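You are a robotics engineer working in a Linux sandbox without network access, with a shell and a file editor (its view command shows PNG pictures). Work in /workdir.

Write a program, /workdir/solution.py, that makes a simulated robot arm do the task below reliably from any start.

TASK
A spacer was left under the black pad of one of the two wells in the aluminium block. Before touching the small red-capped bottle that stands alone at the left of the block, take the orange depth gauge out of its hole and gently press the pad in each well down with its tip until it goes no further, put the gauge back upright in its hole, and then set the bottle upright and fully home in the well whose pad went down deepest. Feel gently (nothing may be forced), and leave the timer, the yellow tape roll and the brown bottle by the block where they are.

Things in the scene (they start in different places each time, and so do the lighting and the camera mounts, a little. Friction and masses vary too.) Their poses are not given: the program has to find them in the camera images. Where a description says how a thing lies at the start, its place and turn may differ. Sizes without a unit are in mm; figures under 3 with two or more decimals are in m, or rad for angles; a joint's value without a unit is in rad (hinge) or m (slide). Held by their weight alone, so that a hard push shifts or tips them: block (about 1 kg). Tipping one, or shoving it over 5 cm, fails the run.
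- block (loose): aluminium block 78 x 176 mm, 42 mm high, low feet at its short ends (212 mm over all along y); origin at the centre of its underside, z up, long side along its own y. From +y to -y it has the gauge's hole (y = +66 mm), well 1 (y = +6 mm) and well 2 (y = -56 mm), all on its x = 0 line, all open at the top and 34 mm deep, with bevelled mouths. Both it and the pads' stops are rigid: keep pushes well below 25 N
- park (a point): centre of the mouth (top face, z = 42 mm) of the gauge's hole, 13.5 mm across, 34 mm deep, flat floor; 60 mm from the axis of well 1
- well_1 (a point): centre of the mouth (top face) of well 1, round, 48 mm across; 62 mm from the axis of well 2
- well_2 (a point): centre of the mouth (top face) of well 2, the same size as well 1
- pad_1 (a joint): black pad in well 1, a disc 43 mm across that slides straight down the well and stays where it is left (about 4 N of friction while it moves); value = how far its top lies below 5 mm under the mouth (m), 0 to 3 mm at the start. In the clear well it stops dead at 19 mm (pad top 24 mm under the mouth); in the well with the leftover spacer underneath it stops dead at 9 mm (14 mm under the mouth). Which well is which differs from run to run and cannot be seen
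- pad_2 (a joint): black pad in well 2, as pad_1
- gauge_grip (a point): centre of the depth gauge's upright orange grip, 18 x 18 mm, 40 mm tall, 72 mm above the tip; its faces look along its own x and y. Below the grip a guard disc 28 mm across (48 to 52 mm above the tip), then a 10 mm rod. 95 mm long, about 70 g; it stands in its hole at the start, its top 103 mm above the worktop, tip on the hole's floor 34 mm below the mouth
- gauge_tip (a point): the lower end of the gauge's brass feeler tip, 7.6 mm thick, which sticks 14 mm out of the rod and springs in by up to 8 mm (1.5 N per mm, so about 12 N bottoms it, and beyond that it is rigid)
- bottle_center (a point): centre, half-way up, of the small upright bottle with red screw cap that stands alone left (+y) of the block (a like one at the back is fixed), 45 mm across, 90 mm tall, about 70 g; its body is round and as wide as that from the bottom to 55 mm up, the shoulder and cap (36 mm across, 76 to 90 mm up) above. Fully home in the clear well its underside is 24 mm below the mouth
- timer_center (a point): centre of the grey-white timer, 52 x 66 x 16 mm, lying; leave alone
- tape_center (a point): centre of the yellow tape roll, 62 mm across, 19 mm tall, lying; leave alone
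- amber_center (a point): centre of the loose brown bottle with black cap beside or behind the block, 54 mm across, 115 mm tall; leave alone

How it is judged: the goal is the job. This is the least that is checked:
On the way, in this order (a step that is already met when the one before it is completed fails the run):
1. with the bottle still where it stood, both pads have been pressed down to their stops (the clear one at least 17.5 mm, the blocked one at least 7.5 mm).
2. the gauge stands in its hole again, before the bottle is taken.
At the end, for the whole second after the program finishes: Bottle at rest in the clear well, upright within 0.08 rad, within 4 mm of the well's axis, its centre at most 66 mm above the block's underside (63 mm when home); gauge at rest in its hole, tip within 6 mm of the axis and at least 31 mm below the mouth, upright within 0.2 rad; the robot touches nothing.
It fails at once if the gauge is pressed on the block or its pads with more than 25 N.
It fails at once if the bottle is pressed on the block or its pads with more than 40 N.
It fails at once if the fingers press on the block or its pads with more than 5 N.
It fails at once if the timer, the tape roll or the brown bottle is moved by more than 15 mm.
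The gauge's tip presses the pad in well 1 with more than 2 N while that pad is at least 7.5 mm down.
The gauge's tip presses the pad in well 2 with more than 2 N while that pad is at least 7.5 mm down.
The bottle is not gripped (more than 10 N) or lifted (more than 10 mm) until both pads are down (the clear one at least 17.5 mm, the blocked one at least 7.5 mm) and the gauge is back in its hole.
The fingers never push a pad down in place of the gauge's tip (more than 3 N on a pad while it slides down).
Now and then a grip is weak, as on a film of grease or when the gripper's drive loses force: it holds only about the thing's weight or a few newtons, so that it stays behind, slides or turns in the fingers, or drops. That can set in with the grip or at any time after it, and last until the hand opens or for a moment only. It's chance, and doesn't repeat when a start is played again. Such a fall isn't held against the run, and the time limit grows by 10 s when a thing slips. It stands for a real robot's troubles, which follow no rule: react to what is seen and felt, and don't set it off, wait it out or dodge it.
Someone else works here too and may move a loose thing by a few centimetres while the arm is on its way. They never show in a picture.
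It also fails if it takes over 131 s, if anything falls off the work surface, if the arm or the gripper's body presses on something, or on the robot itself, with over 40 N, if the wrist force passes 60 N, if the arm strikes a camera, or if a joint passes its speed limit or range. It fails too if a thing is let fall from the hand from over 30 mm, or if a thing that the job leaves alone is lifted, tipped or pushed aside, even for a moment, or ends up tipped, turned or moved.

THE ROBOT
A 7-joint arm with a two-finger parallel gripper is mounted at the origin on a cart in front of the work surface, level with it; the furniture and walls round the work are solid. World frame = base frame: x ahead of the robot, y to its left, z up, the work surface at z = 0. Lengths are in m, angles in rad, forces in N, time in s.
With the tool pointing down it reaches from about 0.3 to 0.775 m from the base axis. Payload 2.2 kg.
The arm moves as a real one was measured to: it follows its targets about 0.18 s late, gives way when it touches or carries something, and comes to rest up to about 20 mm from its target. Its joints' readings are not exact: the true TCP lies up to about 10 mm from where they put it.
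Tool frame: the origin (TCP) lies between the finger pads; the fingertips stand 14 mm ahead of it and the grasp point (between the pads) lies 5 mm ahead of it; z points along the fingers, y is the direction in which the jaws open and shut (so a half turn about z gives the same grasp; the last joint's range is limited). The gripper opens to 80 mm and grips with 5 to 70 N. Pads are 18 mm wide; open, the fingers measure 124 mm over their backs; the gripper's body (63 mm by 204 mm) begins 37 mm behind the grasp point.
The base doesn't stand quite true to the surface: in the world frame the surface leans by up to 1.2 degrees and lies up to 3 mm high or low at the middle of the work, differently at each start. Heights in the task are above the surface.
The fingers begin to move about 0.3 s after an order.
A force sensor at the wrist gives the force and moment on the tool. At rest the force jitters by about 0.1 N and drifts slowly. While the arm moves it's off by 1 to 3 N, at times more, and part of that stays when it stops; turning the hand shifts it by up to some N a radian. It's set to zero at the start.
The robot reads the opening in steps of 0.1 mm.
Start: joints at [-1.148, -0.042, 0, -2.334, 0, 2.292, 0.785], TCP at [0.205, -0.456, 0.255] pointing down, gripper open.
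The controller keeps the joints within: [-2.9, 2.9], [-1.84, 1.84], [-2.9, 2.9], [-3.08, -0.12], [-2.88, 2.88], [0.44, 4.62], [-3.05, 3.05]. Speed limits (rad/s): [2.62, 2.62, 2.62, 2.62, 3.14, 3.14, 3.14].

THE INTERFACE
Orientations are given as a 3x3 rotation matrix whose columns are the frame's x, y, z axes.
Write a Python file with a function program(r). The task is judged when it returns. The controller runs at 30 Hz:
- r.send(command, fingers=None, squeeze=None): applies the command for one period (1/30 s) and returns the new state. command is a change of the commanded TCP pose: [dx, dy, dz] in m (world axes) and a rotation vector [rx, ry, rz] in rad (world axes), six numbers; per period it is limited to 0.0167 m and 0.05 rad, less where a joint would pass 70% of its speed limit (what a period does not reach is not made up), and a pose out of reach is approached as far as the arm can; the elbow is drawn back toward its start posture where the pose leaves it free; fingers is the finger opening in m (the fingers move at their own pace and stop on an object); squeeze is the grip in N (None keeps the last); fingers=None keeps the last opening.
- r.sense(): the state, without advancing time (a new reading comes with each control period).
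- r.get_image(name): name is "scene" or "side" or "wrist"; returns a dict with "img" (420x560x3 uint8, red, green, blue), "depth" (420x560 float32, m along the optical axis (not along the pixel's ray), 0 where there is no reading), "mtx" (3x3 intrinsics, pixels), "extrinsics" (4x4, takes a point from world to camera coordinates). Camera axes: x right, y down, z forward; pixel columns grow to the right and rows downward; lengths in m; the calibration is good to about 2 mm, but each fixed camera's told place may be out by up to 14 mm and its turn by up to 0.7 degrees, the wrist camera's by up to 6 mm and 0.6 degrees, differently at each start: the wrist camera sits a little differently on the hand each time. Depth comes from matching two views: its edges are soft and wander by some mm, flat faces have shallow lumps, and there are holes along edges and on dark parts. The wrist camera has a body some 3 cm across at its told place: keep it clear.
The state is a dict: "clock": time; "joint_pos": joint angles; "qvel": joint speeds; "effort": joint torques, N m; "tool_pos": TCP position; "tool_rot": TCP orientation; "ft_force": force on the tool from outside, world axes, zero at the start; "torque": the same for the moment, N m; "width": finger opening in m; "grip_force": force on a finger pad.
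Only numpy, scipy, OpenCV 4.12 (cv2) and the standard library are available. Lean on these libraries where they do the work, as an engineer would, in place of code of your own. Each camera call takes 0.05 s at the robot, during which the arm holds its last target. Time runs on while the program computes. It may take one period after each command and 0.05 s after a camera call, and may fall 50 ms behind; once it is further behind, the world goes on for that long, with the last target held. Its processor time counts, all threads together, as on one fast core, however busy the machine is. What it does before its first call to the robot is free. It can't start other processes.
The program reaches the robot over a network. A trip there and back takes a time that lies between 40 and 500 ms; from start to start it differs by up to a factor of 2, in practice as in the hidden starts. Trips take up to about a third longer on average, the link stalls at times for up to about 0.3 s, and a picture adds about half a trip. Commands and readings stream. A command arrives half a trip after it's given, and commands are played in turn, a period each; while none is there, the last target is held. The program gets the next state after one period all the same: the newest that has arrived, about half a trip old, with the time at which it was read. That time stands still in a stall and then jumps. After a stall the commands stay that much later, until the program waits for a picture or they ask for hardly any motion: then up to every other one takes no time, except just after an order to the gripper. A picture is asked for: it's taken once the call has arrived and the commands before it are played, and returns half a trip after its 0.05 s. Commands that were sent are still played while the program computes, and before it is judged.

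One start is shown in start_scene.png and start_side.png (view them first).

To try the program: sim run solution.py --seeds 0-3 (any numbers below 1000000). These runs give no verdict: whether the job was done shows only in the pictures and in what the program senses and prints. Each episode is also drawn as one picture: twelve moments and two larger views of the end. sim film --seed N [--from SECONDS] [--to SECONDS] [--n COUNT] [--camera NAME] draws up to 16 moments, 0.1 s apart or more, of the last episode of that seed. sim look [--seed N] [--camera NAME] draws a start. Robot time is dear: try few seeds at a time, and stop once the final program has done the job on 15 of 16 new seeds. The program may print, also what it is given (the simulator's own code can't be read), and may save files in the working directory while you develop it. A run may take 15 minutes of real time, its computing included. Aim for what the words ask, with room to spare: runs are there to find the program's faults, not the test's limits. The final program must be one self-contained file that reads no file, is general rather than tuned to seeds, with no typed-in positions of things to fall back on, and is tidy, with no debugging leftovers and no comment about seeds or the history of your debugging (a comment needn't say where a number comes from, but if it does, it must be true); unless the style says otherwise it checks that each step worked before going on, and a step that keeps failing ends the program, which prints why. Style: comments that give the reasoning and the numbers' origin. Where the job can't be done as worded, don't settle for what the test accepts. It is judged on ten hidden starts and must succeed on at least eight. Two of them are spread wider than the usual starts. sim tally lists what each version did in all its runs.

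View /workdir/start_scene.png

View /workdir/start_side.png

```bash
cd /workdir; ls -la; sim --help; sim run --help; sim look --help; sim film --help; nproc; python3 -V
```

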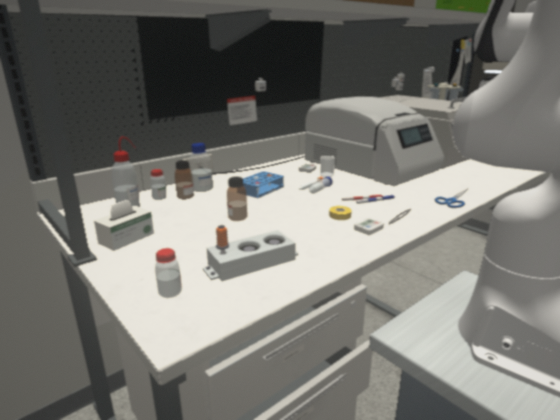

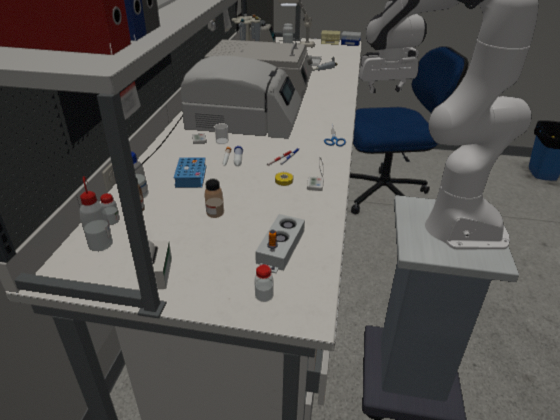

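```text
total 592
drwxr-xr-x  3 agent agent   4096 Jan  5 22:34 .
drwxr-xr-x 23 root  root    4096 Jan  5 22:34 ..
drwxr-xr-x  2 agent agent   4096 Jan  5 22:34 pics
-rw-r--r--  1 agent agent 281152 Jan  1  1970 start_scene.png
-rw-r--r--  1 agent agent 309054 Jan  1  1970 start_side.png
usage: sim [-h] {run,look,film,tally} ...

positional arguments:
  {run,look,film,tally}

options:
  -h, --help            show this help message and exit
usage: sim run [-h] [--seeds SEEDS] [--film] program

positional arguments:
  program

options:
  -h, --help     show this help message and exit
  --seeds SEEDS
  --film
usage: sim look [-h] [--seed SEED] [--camera CAMERA]

options:
  -h, --help       show this help message and exit
  --seed SEED
  --camera CAMERA
usage: sim film [-h] [--seed SEED] [--from START] [--to STOP] [--n N]
                [--camera CAMERA]

options:
  -h, --help       show this help message and exit
  --seed SEED
  --from START
  --to STOP
  --n N
  --camera CAMERA
4
Python 3.13.15
```

```bash
cd /workdir; mkdir -p d; cat > p0.py <<'E'
import numpy as np, pickle, time
def program(r):
    np.set_printoptions(precision=4,suppress=True)
    s=r.sense(); print(s)
    D={n:r.get_image(n) for n in ("scene","side","wrist")}
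    s=r.sense();D['s']=s
    for n in ("scene","side","wrist"): print(n,D[n]['mtx'],np.linalg.inv(D[n]['extrinsics']),D[n].keys())
    T=np.eye(4);T[:3,:3]=s['tool_rot'];T[:3,3]=s['tool_pos']
    print(np.linalg.inv(T)@np.linalg.inv(D['wrist']['extrinsics']),s['clock'])
    pickle.dump(D,open('d/p0_%d.pkl'%(time.time()*1000%1e7),'wb'))
E
sim run p0.py --seeds 0; sim look --seed 1; sim look --seed 2 --camera side; ls pics d
```

```text
seed 0: ran (3.27 s)
  peaks (forces smoothed over 0.04 s; joint_speed as a share of its limit): {'wrist_N': 0.07, 'joint_speed': 0.0}
  printed:
    {'clock': 0.0, 'joint_pos': array([-1.1481, -0.0395,  0.0001, -2.3348, -0.    ,  2.2924,  0.7854]), 'qvel': array([-0.0009, -0.0012, -0.0005, -0.0007,  0.0005,  0.0014,  0.0002]), 'effort': array([ -0.1202, -26.8383,  -0.1548,  21.0818,   0.4721,   2.3625,
             0.021 ]), 'tool_pos': array([ 0.205 , -0.4556,  0.2535]), 'tool_rot': array([[ 0.4103, -0.912 , -0.0012],
           [-0.9119, -0.4103,  0.0026],
           [-0.0029,  0.    , -1.    ]]), 'ft_force': array([0., 0., 0.]), 'torque': array([-0.0019, -0.0012, -0.0029]), 'grip_force': 0.0, 'width': 0.08046}
    scene [[406.9801   0.     281.9836]
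     [  0.     406.9801 207.6149]
     [  0.       0.       1.    ]] [[-0.6624 -0.2748  0.6969 -0.1782]
     [-0.7483  0.2861 -0.5985  0.5887]
     [-0.0349 -0.918  -0.3952  0.4585]
     [ 0.      0.      0.      1.    ]] dict_keys(['img', 'depth', 'mtx', 'extrinsics'])
    side [[453.4335   0.     271.3412]
     [  0.     453.4335 198.8056]
     [  0.       0.       1.    ]] [[-0.9834 -0.094   0.1553  0.3093]
     [-0.1814  0.5462 -0.8178  1.1047]
     [-0.008  -0.8324 -0.5542  0.8071]
     [ 0.      0.      0.      1.    ]] dict_keys(['img', 'depth', 'mtx', 'extrinsics'])
    wrist [[403.833    0.     275.167 ]
     [  0.     403.833  207.1843]
     [  0.       0.       1.    ]] [[-0.9117 -0.3797 -0.1568  0.2579]
     [-0.4108  0.8423  0.349  -0.5244]
     [-0.0004  0.3827 -0.9239  0.3307]
     [ 0.      0.      0.      1.    ]] dict_keys(['img', 'depth', 'mtx', 'extrinsics'])
    [[ 0.0005 -0.925  -0.38    0.0843]
     [ 1.      0.0006 -0.0002 -0.02  ]
     [ 0.0004 -0.38    0.925  -0.0775]
     [ 0.      0.      0.      1.    ]] 1.7083
1 run
picture: /workdir/pics/look_1.png
picture: /workdir/pics/look_2.png
d:
p0_8508602.pkl

pics:
look_1.png
look_2.png
```

View /workdir/pics/look_1.png

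View /workdir/pics/look_2.png

```bash
cd /workdir; cat > u.py <<'E'
import numpy as np, cv2, pickle
np.set_printoptions(precision=4,suppress=True,linewidth=160)
def cloud(v):
    d=v['depth'];K=v['mtx'];T=np.linalg.inv(v['extrinsics'])
    u,w=np.meshgrid(np.arange(560),np.arange(420))
    P=np.stack([(u-K[0,2])/K[0,0]*d,(w-K[1,2])/K[1,1]*d,d],-1)
    return P@T[:3,:3].T+T[:3,3]
def top(v,x0=.2,x1=1.0,y0=-.4,y1=.6,s=1000):
    P=cloud(v)[v['depth']>0];C=v['img'][v['depth']>0]
    k=(P[:,2]<.3)&(P[:,2]>-.05);P=P[k];C=C[k]
    o=np.argsort(P[:,2]);im=np.zeros((int((x1-x0)*s),int((y1-y0)*s),3),np.uint8)
    for p,c in zip(P[o],C[o]): cv2.circle(im,(int((y1-p[1])*s),int((x1-p[0])*s)),1,tuple(int(a) for a in c[::-1]),-1)
    return im
E
python3 -c "
from u import *
import glob
D=pickle.load(open(glob.glob('d/p0*')[0],'rb'))
cv2.imwrite('t.png',np.hstack([top(D['scene']),top(D['side'])]))
cv2.imwrite('w.png',D['wrist']['img'][...,::-1])
P=cloud(D['side']);print(P[100,115],P[300,148],P[70,120],P[20,190])
"; python3 -c "import matplotlib"
```

View /workdir/t.png

View /workdir/w.png

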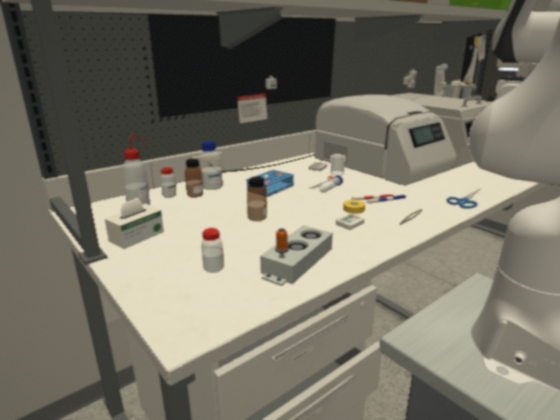

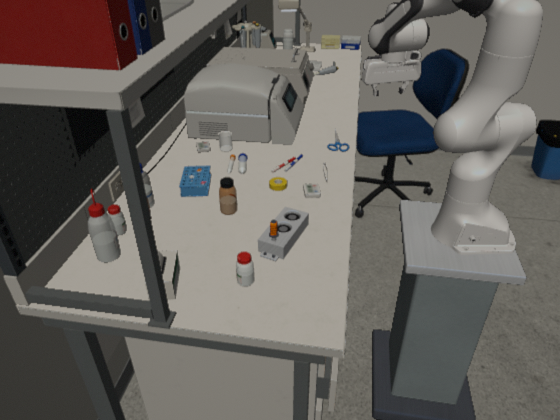

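```text
[0.7023 0.4373 0.5246] [0.7086 0.4622 0.074 ] [0.73   0.3524 0.5473] [ 0.7508 -0.093   0.5384]
Traceback (most recent call last):
  File "<string>", line 1, in <module>
    import matplotlib
ModuleNotFoundError: No module named 'matplotlib'
```

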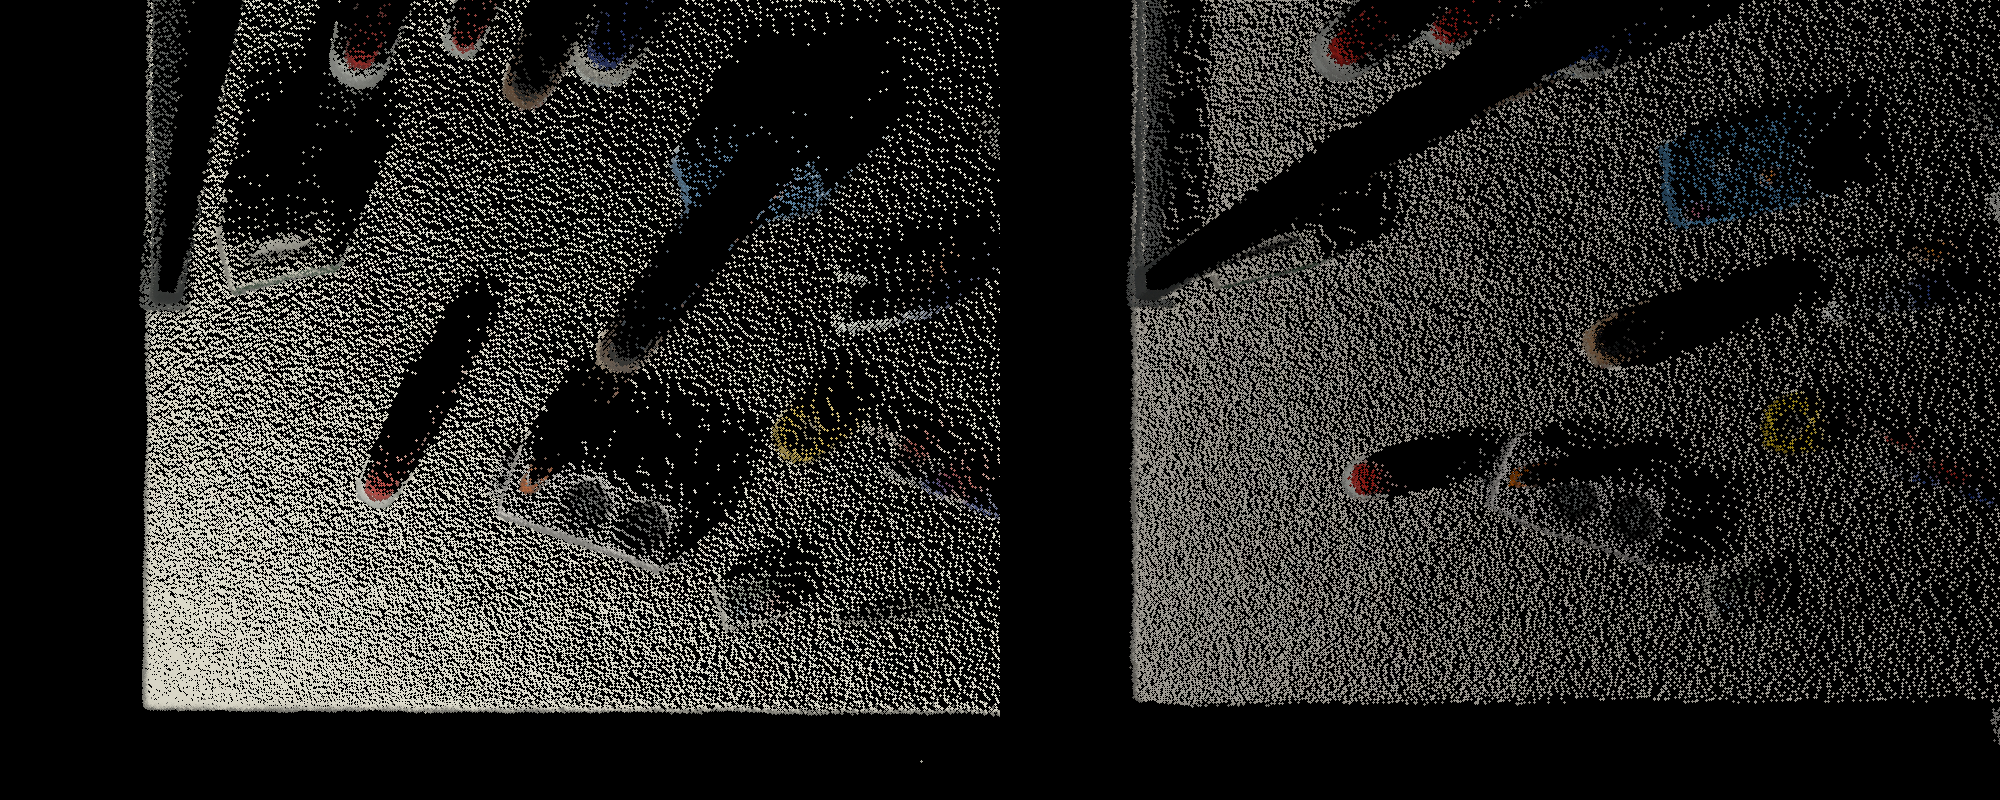

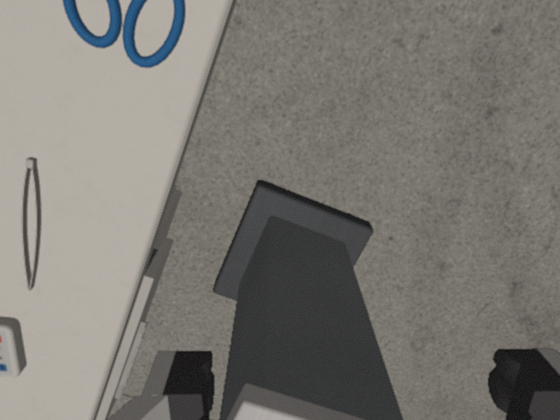

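```bash
cd /workdir; cat > p1.py <<'E'
import numpy as np, pickle, time
from scipy.spatial.transform import Rotation as Ro
def down(y): return Ro.from_euler('z',y).as_matrix()@np.diag([1.,-1,-1])
def program(r):
    np.set_printoptions(precision=4,suppress=True)
    s=r.sense(); L=[];I=[]
    c=[s['tool_pos'].copy(),s['tool_rot'].copy()]
    def step(p,R,**k):
        s=r.send(np.r_[p-c[0],Ro.from_matrix(R@c[1].T).as_rotvec()],**k);c[0]=p.copy();c[1]=R;L.append((p.copy(),R,s));return s
    def wait(t,**k):
        for i in range(int(t*30)): s=step(c[0],c[1],**k)
        return s
    def move(p,R,T,w=1.2):
        p=np.array(p);p0,R0=c;v=Ro.from_matrix(R@R0.T).as_rotvec();n=int(T*30)
        for i in range(1,n+1):
            a=i/n;a=a*a*(3-2*a);step(p0+a*(p-p0),Ro.from_rotvec(a*v).as_matrix()@R0)
        s=wait(w);print(len(L),round(s['clock'],2),p,(s['tool_pos']-p)*1e3,Ro.from_matrix(s['tool_rot']@R.T).as_rotvec(),s['ft_force'])
    def pic(n='wrist'):
        v=r.get_image(n);v['s']=r.sense();v['n']=n;I.append(v)
    move([.42,-.2,.27],down(-.5),1.5,.1)
    move([.48,.08,.27],down(0),1.5);pic();pic('side');pic('scene')
    move([.50,.03,.18],down(-.33),1.2);pic()
    move([.51,.07,.14],down(-.33),1);pic()
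    b=np.array([.51,.07,.14]);R=down(-.33)
    for ax in range(3):
        for k in (1,2,3,4,3,2,1,0):
            move(b+np.eye(3)[ax]*.002*k,R,.2,.9)
    pic()
    for w in (.06,.036,.018,.0,.08):
        wait(1.5,fingers=w);pic()
    move(b,down(.5),1.5);pic()
    move(b,down(-1.1),2);pic()
    move([.52,.22,.15],down(0),2);pic()
    move([.52,.22,.12],down(0),1);pic()
    pickle.dump((L,I),open('d/p1.pkl','wb'))
E
sim run p1.py --seeds 0; python3 -c "
from u import *
L,I=pickle.load(open('d/p1.pkl','rb'))
W=[v for v in I if v['n']=='wrist']
def dv(v): 
    d=v['depth'];im=cv2.applyColorMap(np.clip(d/.4*255,0,255).astype(np.uint8),cv2.COLORMAP_TURBO);im[d==0]=0;return im
S=[W[i] for i in (0,1,2,6,9,12)]
cv2.imwrite('t.png',np.vstack([np.hstack([f(v) for v in S[k:k+3]]) for k in (0,3) for f in (lambda v:v['img'][...,::-1],dv)]))
"
```

View /workdir/t.png

```text
seed 0: ran (65.88 s, 0.08 s of it while the program computed)
  peaks (forces smoothed over 0.04 s; joint_speed as a share of its limit): {'wrist_N': 1.19, 'joint_speed': 0.36}
  printed:
    48 1.41 [ 0.42 -0.2   0.27] [-47.5071 -68.3884  -9.0896] [-0.0048  0.0026 -0.1558] [-0.9886  1.5003 -0.7015]
    129 4.12 [0.48 0.08 0.27] [-4.5107  0.2151 -2.969 ] [ 0.0113 -0.0115  0.0141] [-2.0475 -0.8903 -0.1431]
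    201 8.53 [0.5  0.03 0.18] [-3.3852  0.7785 -2.361 ] [0.011  0.0135 0.0138] [-1.6264 -0.1989  0.1623]
    267 11.5 [0.51 0.07 0.14] [-6.7612 -0.0065 -1.2465] [0.0093 0.0116 0.0117] [-1.8352 -0.2867 -0.3753]
    300 13.3 [0.512 0.07  0.14 ] [-6.9189 -0.4084 -0.6142] [0.0054 0.0085 0.0121] [-1.5204 -0.5354 -0.2454]
    333 14.38 [0.514 0.07  0.14 ] [-6.6827 -0.6154 -0.809 ] [0.0032 0.0067 0.012 ] [-1.7194 -0.347  -0.0895]
    366 15.47 [0.516 0.07  0.14 ] [-6.488  -0.7036 -0.9119] [0.0017 0.0049 0.0118] [-1.7341 -0.4624 -0.1182]
    399 16.6 [0.518 0.07  0.14 ] [-6.2755 -0.7651 -1.0522] [0.0007 0.0031 0.0116] [-1.713  -0.3606  0.0989]
    432 17.64 [0.516 0.07  0.14 ] [-4.3009 -0.5418 -1.0738] [-0.      0.0031  0.0123] [-1.6322 -0.466  -0.1344]
    465 18.78 [0.514 0.07  0.14 ] [-2.3201 -0.3761 -1.065 ] [-0.0005  0.003   0.0128] [-1.6743 -0.3637  0.0591]
    498 19.89 [0.512 0.07  0.14 ] [-0.3321 -0.1798 -1.0604] [-0.0009  0.0029  0.0133] [-1.5678 -0.3293  0.1455]
    531 20.92 [0.51 0.07 0.14] [ 1.61    0.0411 -1.0895] [-0.0011  0.003   0.0139] [-1.6656 -0.1926  0.0873]
    564 22.02 [0.51  0.072 0.14 ] [ 1.3848 -0.1071 -1.0653] [-0.0012  0.0029  0.0175] [-1.4303 -0.2155  0.0585]
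    597 23.12 [0.51  0.074 0.14 ] [ 1.1173 -0.324  -1.0701] [-0.0013  0.0029  0.0209] [-1.609  -0.4478  0.2647]
    630 24.27 [0.51  0.076 0.14 ] [ 0.8435 -0.4032 -1.0729] [-0.0013  0.0029  0.021 ] [-1.4149 -0.4108 -0.1303]
    663 25.41 [0.51  0.078 0.14 ] [ 0.5418 -0.4289 -1.0724] [-0.0013  0.0029  0.021 ] [-1.576  -0.1692 -0.2077]
    696 26.5 [0.51  0.076 0.14 ] [ 0.7743 -0.0761 -1.0848] [-0.002   0.0028  0.018 ] [-1.6914 -0.3721 -0.0279]
    729 27.6 [0.51  0.074 0.14 ] [ 1.0007  0.4479 -1.0739] [-0.0026  0.0027  0.0154] [-1.451  -0.3162 -0.1156]
    762 28.68 [0.51  0.072 0.14 ] [ 1.2145  1.0037 -1.0842] [-0.0032  0.0026  0.0128] [-1.438  -0.1799 -0.092 ]
    795 29.78 [0.51 0.07 0.14] [ 1.4047  1.6387 -1.0844] [-0.0037  0.0026  0.0103] [-1.6128 -0.1038 -0.1263]
    828 30.89 [0.51  0.07  0.142] [ 1.4031  1.6283 -3.0785] [-0.0037  0.0026  0.0103] [-1.5943 -0.1499 -0.0186]
    861 32.0 [0.51  0.07  0.144] [ 1.392   1.64   -5.1011] [-0.0037  0.0026  0.0103] [-1.4547 -0.1105 -0.0584]
    894 33.06 [0.51  0.07  0.146] [ 1.4175  1.6252 -7.082 ] [-0.0037  0.0026  0.0103] [-1.6515 -0.1768 -0.0326]
    927 34.17 [0.51  0.07  0.148] [ 1.5636  1.6691 -8.622 ] [-0.0036  0.0017  0.0103] [-1.6157 -0.3195 -0.0548]
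    960 35.2 [0.51  0.07  0.146] [ 1.5802  1.6622 -6.6146] [-0.0036  0.0017  0.0103] [-1.5824 -0.2234  0.0558]
    993 36.39 [0.51  0.07  0.144] [ 1.5752  1.6615 -4.6102] [-0.0036  0.0017  0.0103] [-1.4416 -0.3378  0.0906]
    1026 37.5 [0.51  0.07  0.142] [ 1.5891  1.6646 -2.5989] [-0.0036  0.0016  0.0103] [-1.4388 -0.3968  0.1061]
    1059 38.61 [0.51 0.07 0.14] [ 1.4729  1.6151 -0.687 ] [-0.0036  0.0019  0.0103] [-1.4201 -0.3239  0.1218]
    1365 52.77 [0.51 0.07 0.14] [ 1.3531  3.0871 -0.4432] [ 0.0067  0.0029 -0.0224] [-2.292  -1.6101 -0.2291]
    1461 56.73 [0.51 0.07 0.14] [ 1.4892 -0.6582 -0.7143] [-0.0104  0.0013  0.0235] [-0.224   0.0566  0.0987]
    1557 60.73 [0.52 0.22 0.15] [-4.9461  0.1706 -2.4043] [ 0.0079 -0.0091 -0.0195] [-1.8452 -0.7387  0.0286]
    1623 63.6 [0.52 0.22 0.12] [-6.4401 -2.1532 -1.2207] [-0.0123  0.0063 -0.0127] [-1.9068 -0.7147  0.3468]
seed 0 drawn, picture: /workdir/pics/film_2_0.png
1 run
```

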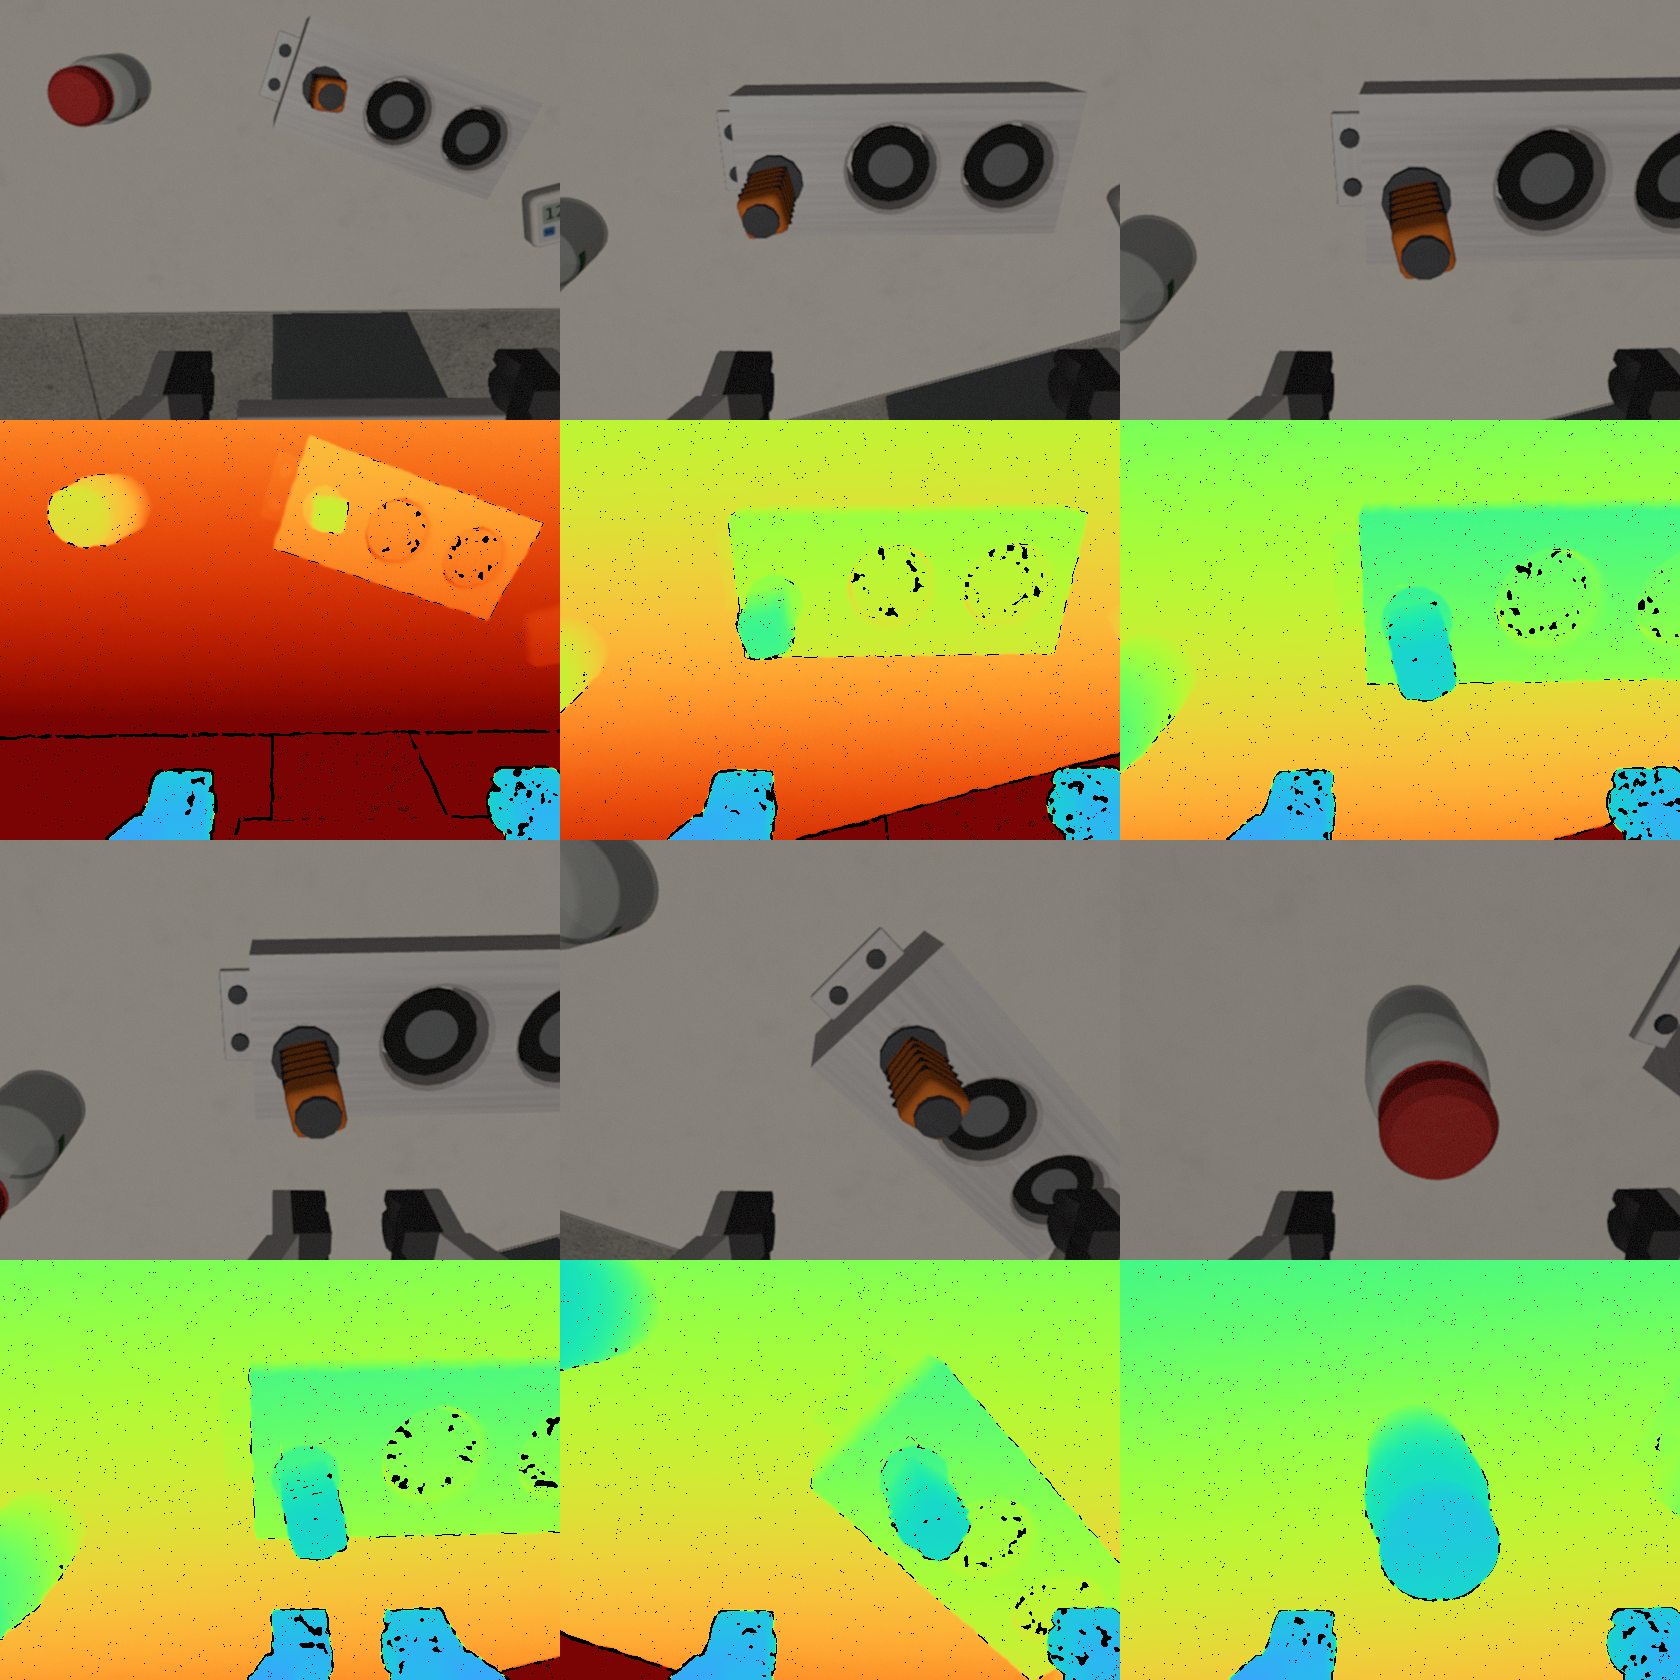

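```bash
cd /workdir; cat >> u.py <<'E'
from scipy.spatial.transform import Rotation as Ro
DH=[(0,.333,0),(0,0,-np.pi/2),(0,.316,np.pi/2),(.0825,0,np.pi/2),(-.0825,.384,-np.pi/2),(0,0,np.pi/2),(.088,0,np.pi/2)]
def fk(q,tl=.2104):
    T=np.eye(4);Z=[];O=[]
    for (a,d,al),t in zip(DH,q):
        ca,sa,c,s=np.cos(al),np.sin(al),np.cos(t),np.sin(t)
        T=T@np.array([[c,-s,0,a],[s*ca,c*ca,-sa,-d*sa],[s*sa,c*sa,ca,d*ca],[0,0,0,1]]);Z.append(T[:3,2]);O.append(T[:3,3])
    p=T[:3,3]+tl*T[:3,2];R=T[:3,:3]@Ro.from_euler('z',-np.pi/4).as_matrix()
    Z=np.array(Z);O=np.array(O)
    return p,R,np.vstack([np.cross(Z,p-O).T,Z.T])
def plot(series,fn='t.png',W=1600,H=170):
    ims=[]
    for name,t,Y in series:
        Y=np.array(Y,float).reshape(len(t),-1);t=np.array(t);im=np.full((H,W,3),255,np.uint8);lo,hi=Y.min(),Y.max()+1e-9
        st=max(1,int((t[-1]-t[0])/25))
        for k in range(int(t[0])+1,int(t[-1])+1,st):
            x=int((k-t[0])/(t[-1]-t[0])*W);cv2.line(im,(x,0),(x,H),(225,)*3);cv2.putText(im,str(k),(x,H-3),0,.35,(0,0,0))
        if lo<0<hi: y=int(H-5-(0-lo)/(hi-lo)*(H-10));cv2.line(im,(0,y),(W,y),(180,)*3)
        for y,c in zip(Y.T,[(0,0,255),(0,160,0),(255,0,0),(0,0,0)]):
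            cv2.polylines(im,[np.c_[(t-t[0])/(t[-1]-t[0])*W,H-5-(y-lo)/(hi-lo)*(H-10)].astype(np.int32)],False,c)
        cv2.putText(im,'%s [%.4g, %.4g]'%(name,lo,hi),(5,14),0,.5,(0,0,0));im[-1]=0;ims.append(im)
    cv2.imwrite(fn,np.vstack(ims))
E
cat > a1.py <<'E'
from u import *
L,I=pickle.load(open('d/p1.pkl','rb'))
for i in (0,200,1400):
    s=L[i][2];p,R,J=fk(s['joint_pos']);print(p-s['tool_pos'],Ro.from_matrix(R@s['tool_rot'].T).as_rotvec())
q0=np.array([-1.148, -0.042, 0, -2.334, 0, 2.292, 0.785]);q=q0.copy();Q=[]
p00,R00,_=fk(q0);dp=p00-np.array([ 0.205 , -0.4556,  0.2535]);print(dp); dR=L[0][1].T@R00
for p,R,s in L:
    for k in range(2):
        a,B,J=fk(q);Jp=np.linalg.pinv(J)
        q=q+Jp@np.r_[p+dp-a,Ro.from_matrix(R@dR@B.T).as_rotvec()]+(np.eye(7)-Jp@J)@(q0-q)*.05
    Q.append(q)
Q=np.array(Q);M=np.array([l[2]['joint_pos'] for l in L]);t=np.arange(len(L))/30
lag=14
plot([('e%d'%j,t[lag:],(Q[:-lag]-M[lag:])[:,j]*1e3) for j in range(7)]+[('q135',t,M[:,[0,2,4]]),('clk',t[1:],np.diff([l[2]['clock'] for l in L])),('F',t,[l[2]['ft_force'] for l in L])])
for v in I:
    if v['n']!='wrist':continue
    P=cloud(v);s=v['s']
    for z in (0,.042):
        k=(abs(P[...,2]-z)<.012)&(v['depth']>0)&(P[...,0]>.32);X=P[k]
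        if len(X)<100: continue
        for it in range(4):
            A=np.c_[X[:,:2]-[.5,0],np.ones(len(X))];c=np.linalg.lstsq(A,X[:,2],rcond=None)[0];e=X[:,2]-A@c;X=X[abs(e)<2.5*e.std()]
        print(c*1e3,round(e.std()*1e3,2),end=' ')
    T=np.eye(4);T[:3,:3]=s['tool_rot'];T[:3,3]=s['tool_pos']
    print((np.linalg.inv(T)@np.linalg.inv(v['extrinsics']))[:3,3],s['width'])
E
python3 a1.py
```

View /workdir/t.png

```text
[-0.      0.     -0.0048] [ 0. -0.  0.]
[-0.0001  0.0001 -0.0048] [ 0. -0.  0.]
[-0.     -0.     -0.0048] [0. 0. 0.]
[ 0.0002 -0.0004 -0.0033]
[19.1123  9.7948  9.0215] 0.67 [31.811  18.078  49.0574] 2.7 [ 0.0843 -0.02   -0.0776] 0.08046
[21.7499 10.8865  8.0899] 0.59 [40.4135 14.5953 48.0192] 2.8 [ 0.0843 -0.02   -0.0775] 0.08046
[22.2603 13.5136  7.5698] 0.56 [45.2913 15.0631 47.3903] 2.75 [ 0.0843 -0.02   -0.0775] 0.08046
[21.9385 13.0783  7.5272] 0.56 [45.0269 12.4812 47.3593] 2.79 [ 0.0843 -0.02   -0.0775] 0.08046
[22.0015 13.1258  7.5192] 0.56 [45.0287 12.6648 47.3224] 2.81 [ 0.0843 -0.02   -0.0775] 0.05994
[22.0119 13.126   7.5191] 0.56 [44.3299 13.4725 47.3147] 2.8 [ 0.0843 -0.02   -0.0775] 0.036045
[21.997  13.1862  7.5155] 0.56 [44.0968 12.9529 47.3617] 2.79 [ 0.0843 -0.02   -0.0775] 0.017955
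[22.0303 13.224   7.5067] 0.57 [44.8251 12.6352 47.3646] 2.77 [ 0.0843 -0.02   -0.0775] 0.000405
[22.022  13.1355  7.5152] 0.57 [43.5117 13.1419 47.3498] 2.79 [ 0.0843 -0.0201 -0.0775] 0.080055
[16.2615 11.5419  7.6767] 0.59 [29.1647 15.7536 47.6751] 2.63 [ 0.0843 -0.02   -0.0775] 0.080055
[27.3334  9.5538  7.6829] 0.56 [37.0092 35.7481 47.3064] 2.67 [ 0.0842 -0.0202 -0.0777] 0.080055
[20.5913 17.5479  6.2677] 0.55 [ 9.5878 22.3023 36.6181] 6.47 [ 0.0843 -0.02   -0.0775] 0.080055
[19.6377 18.0213  6.1328] 0.53 [48.416  40.4674 31.243 ] 6.73 [ 0.0843 -0.02   -0.0775] 0.080055
```

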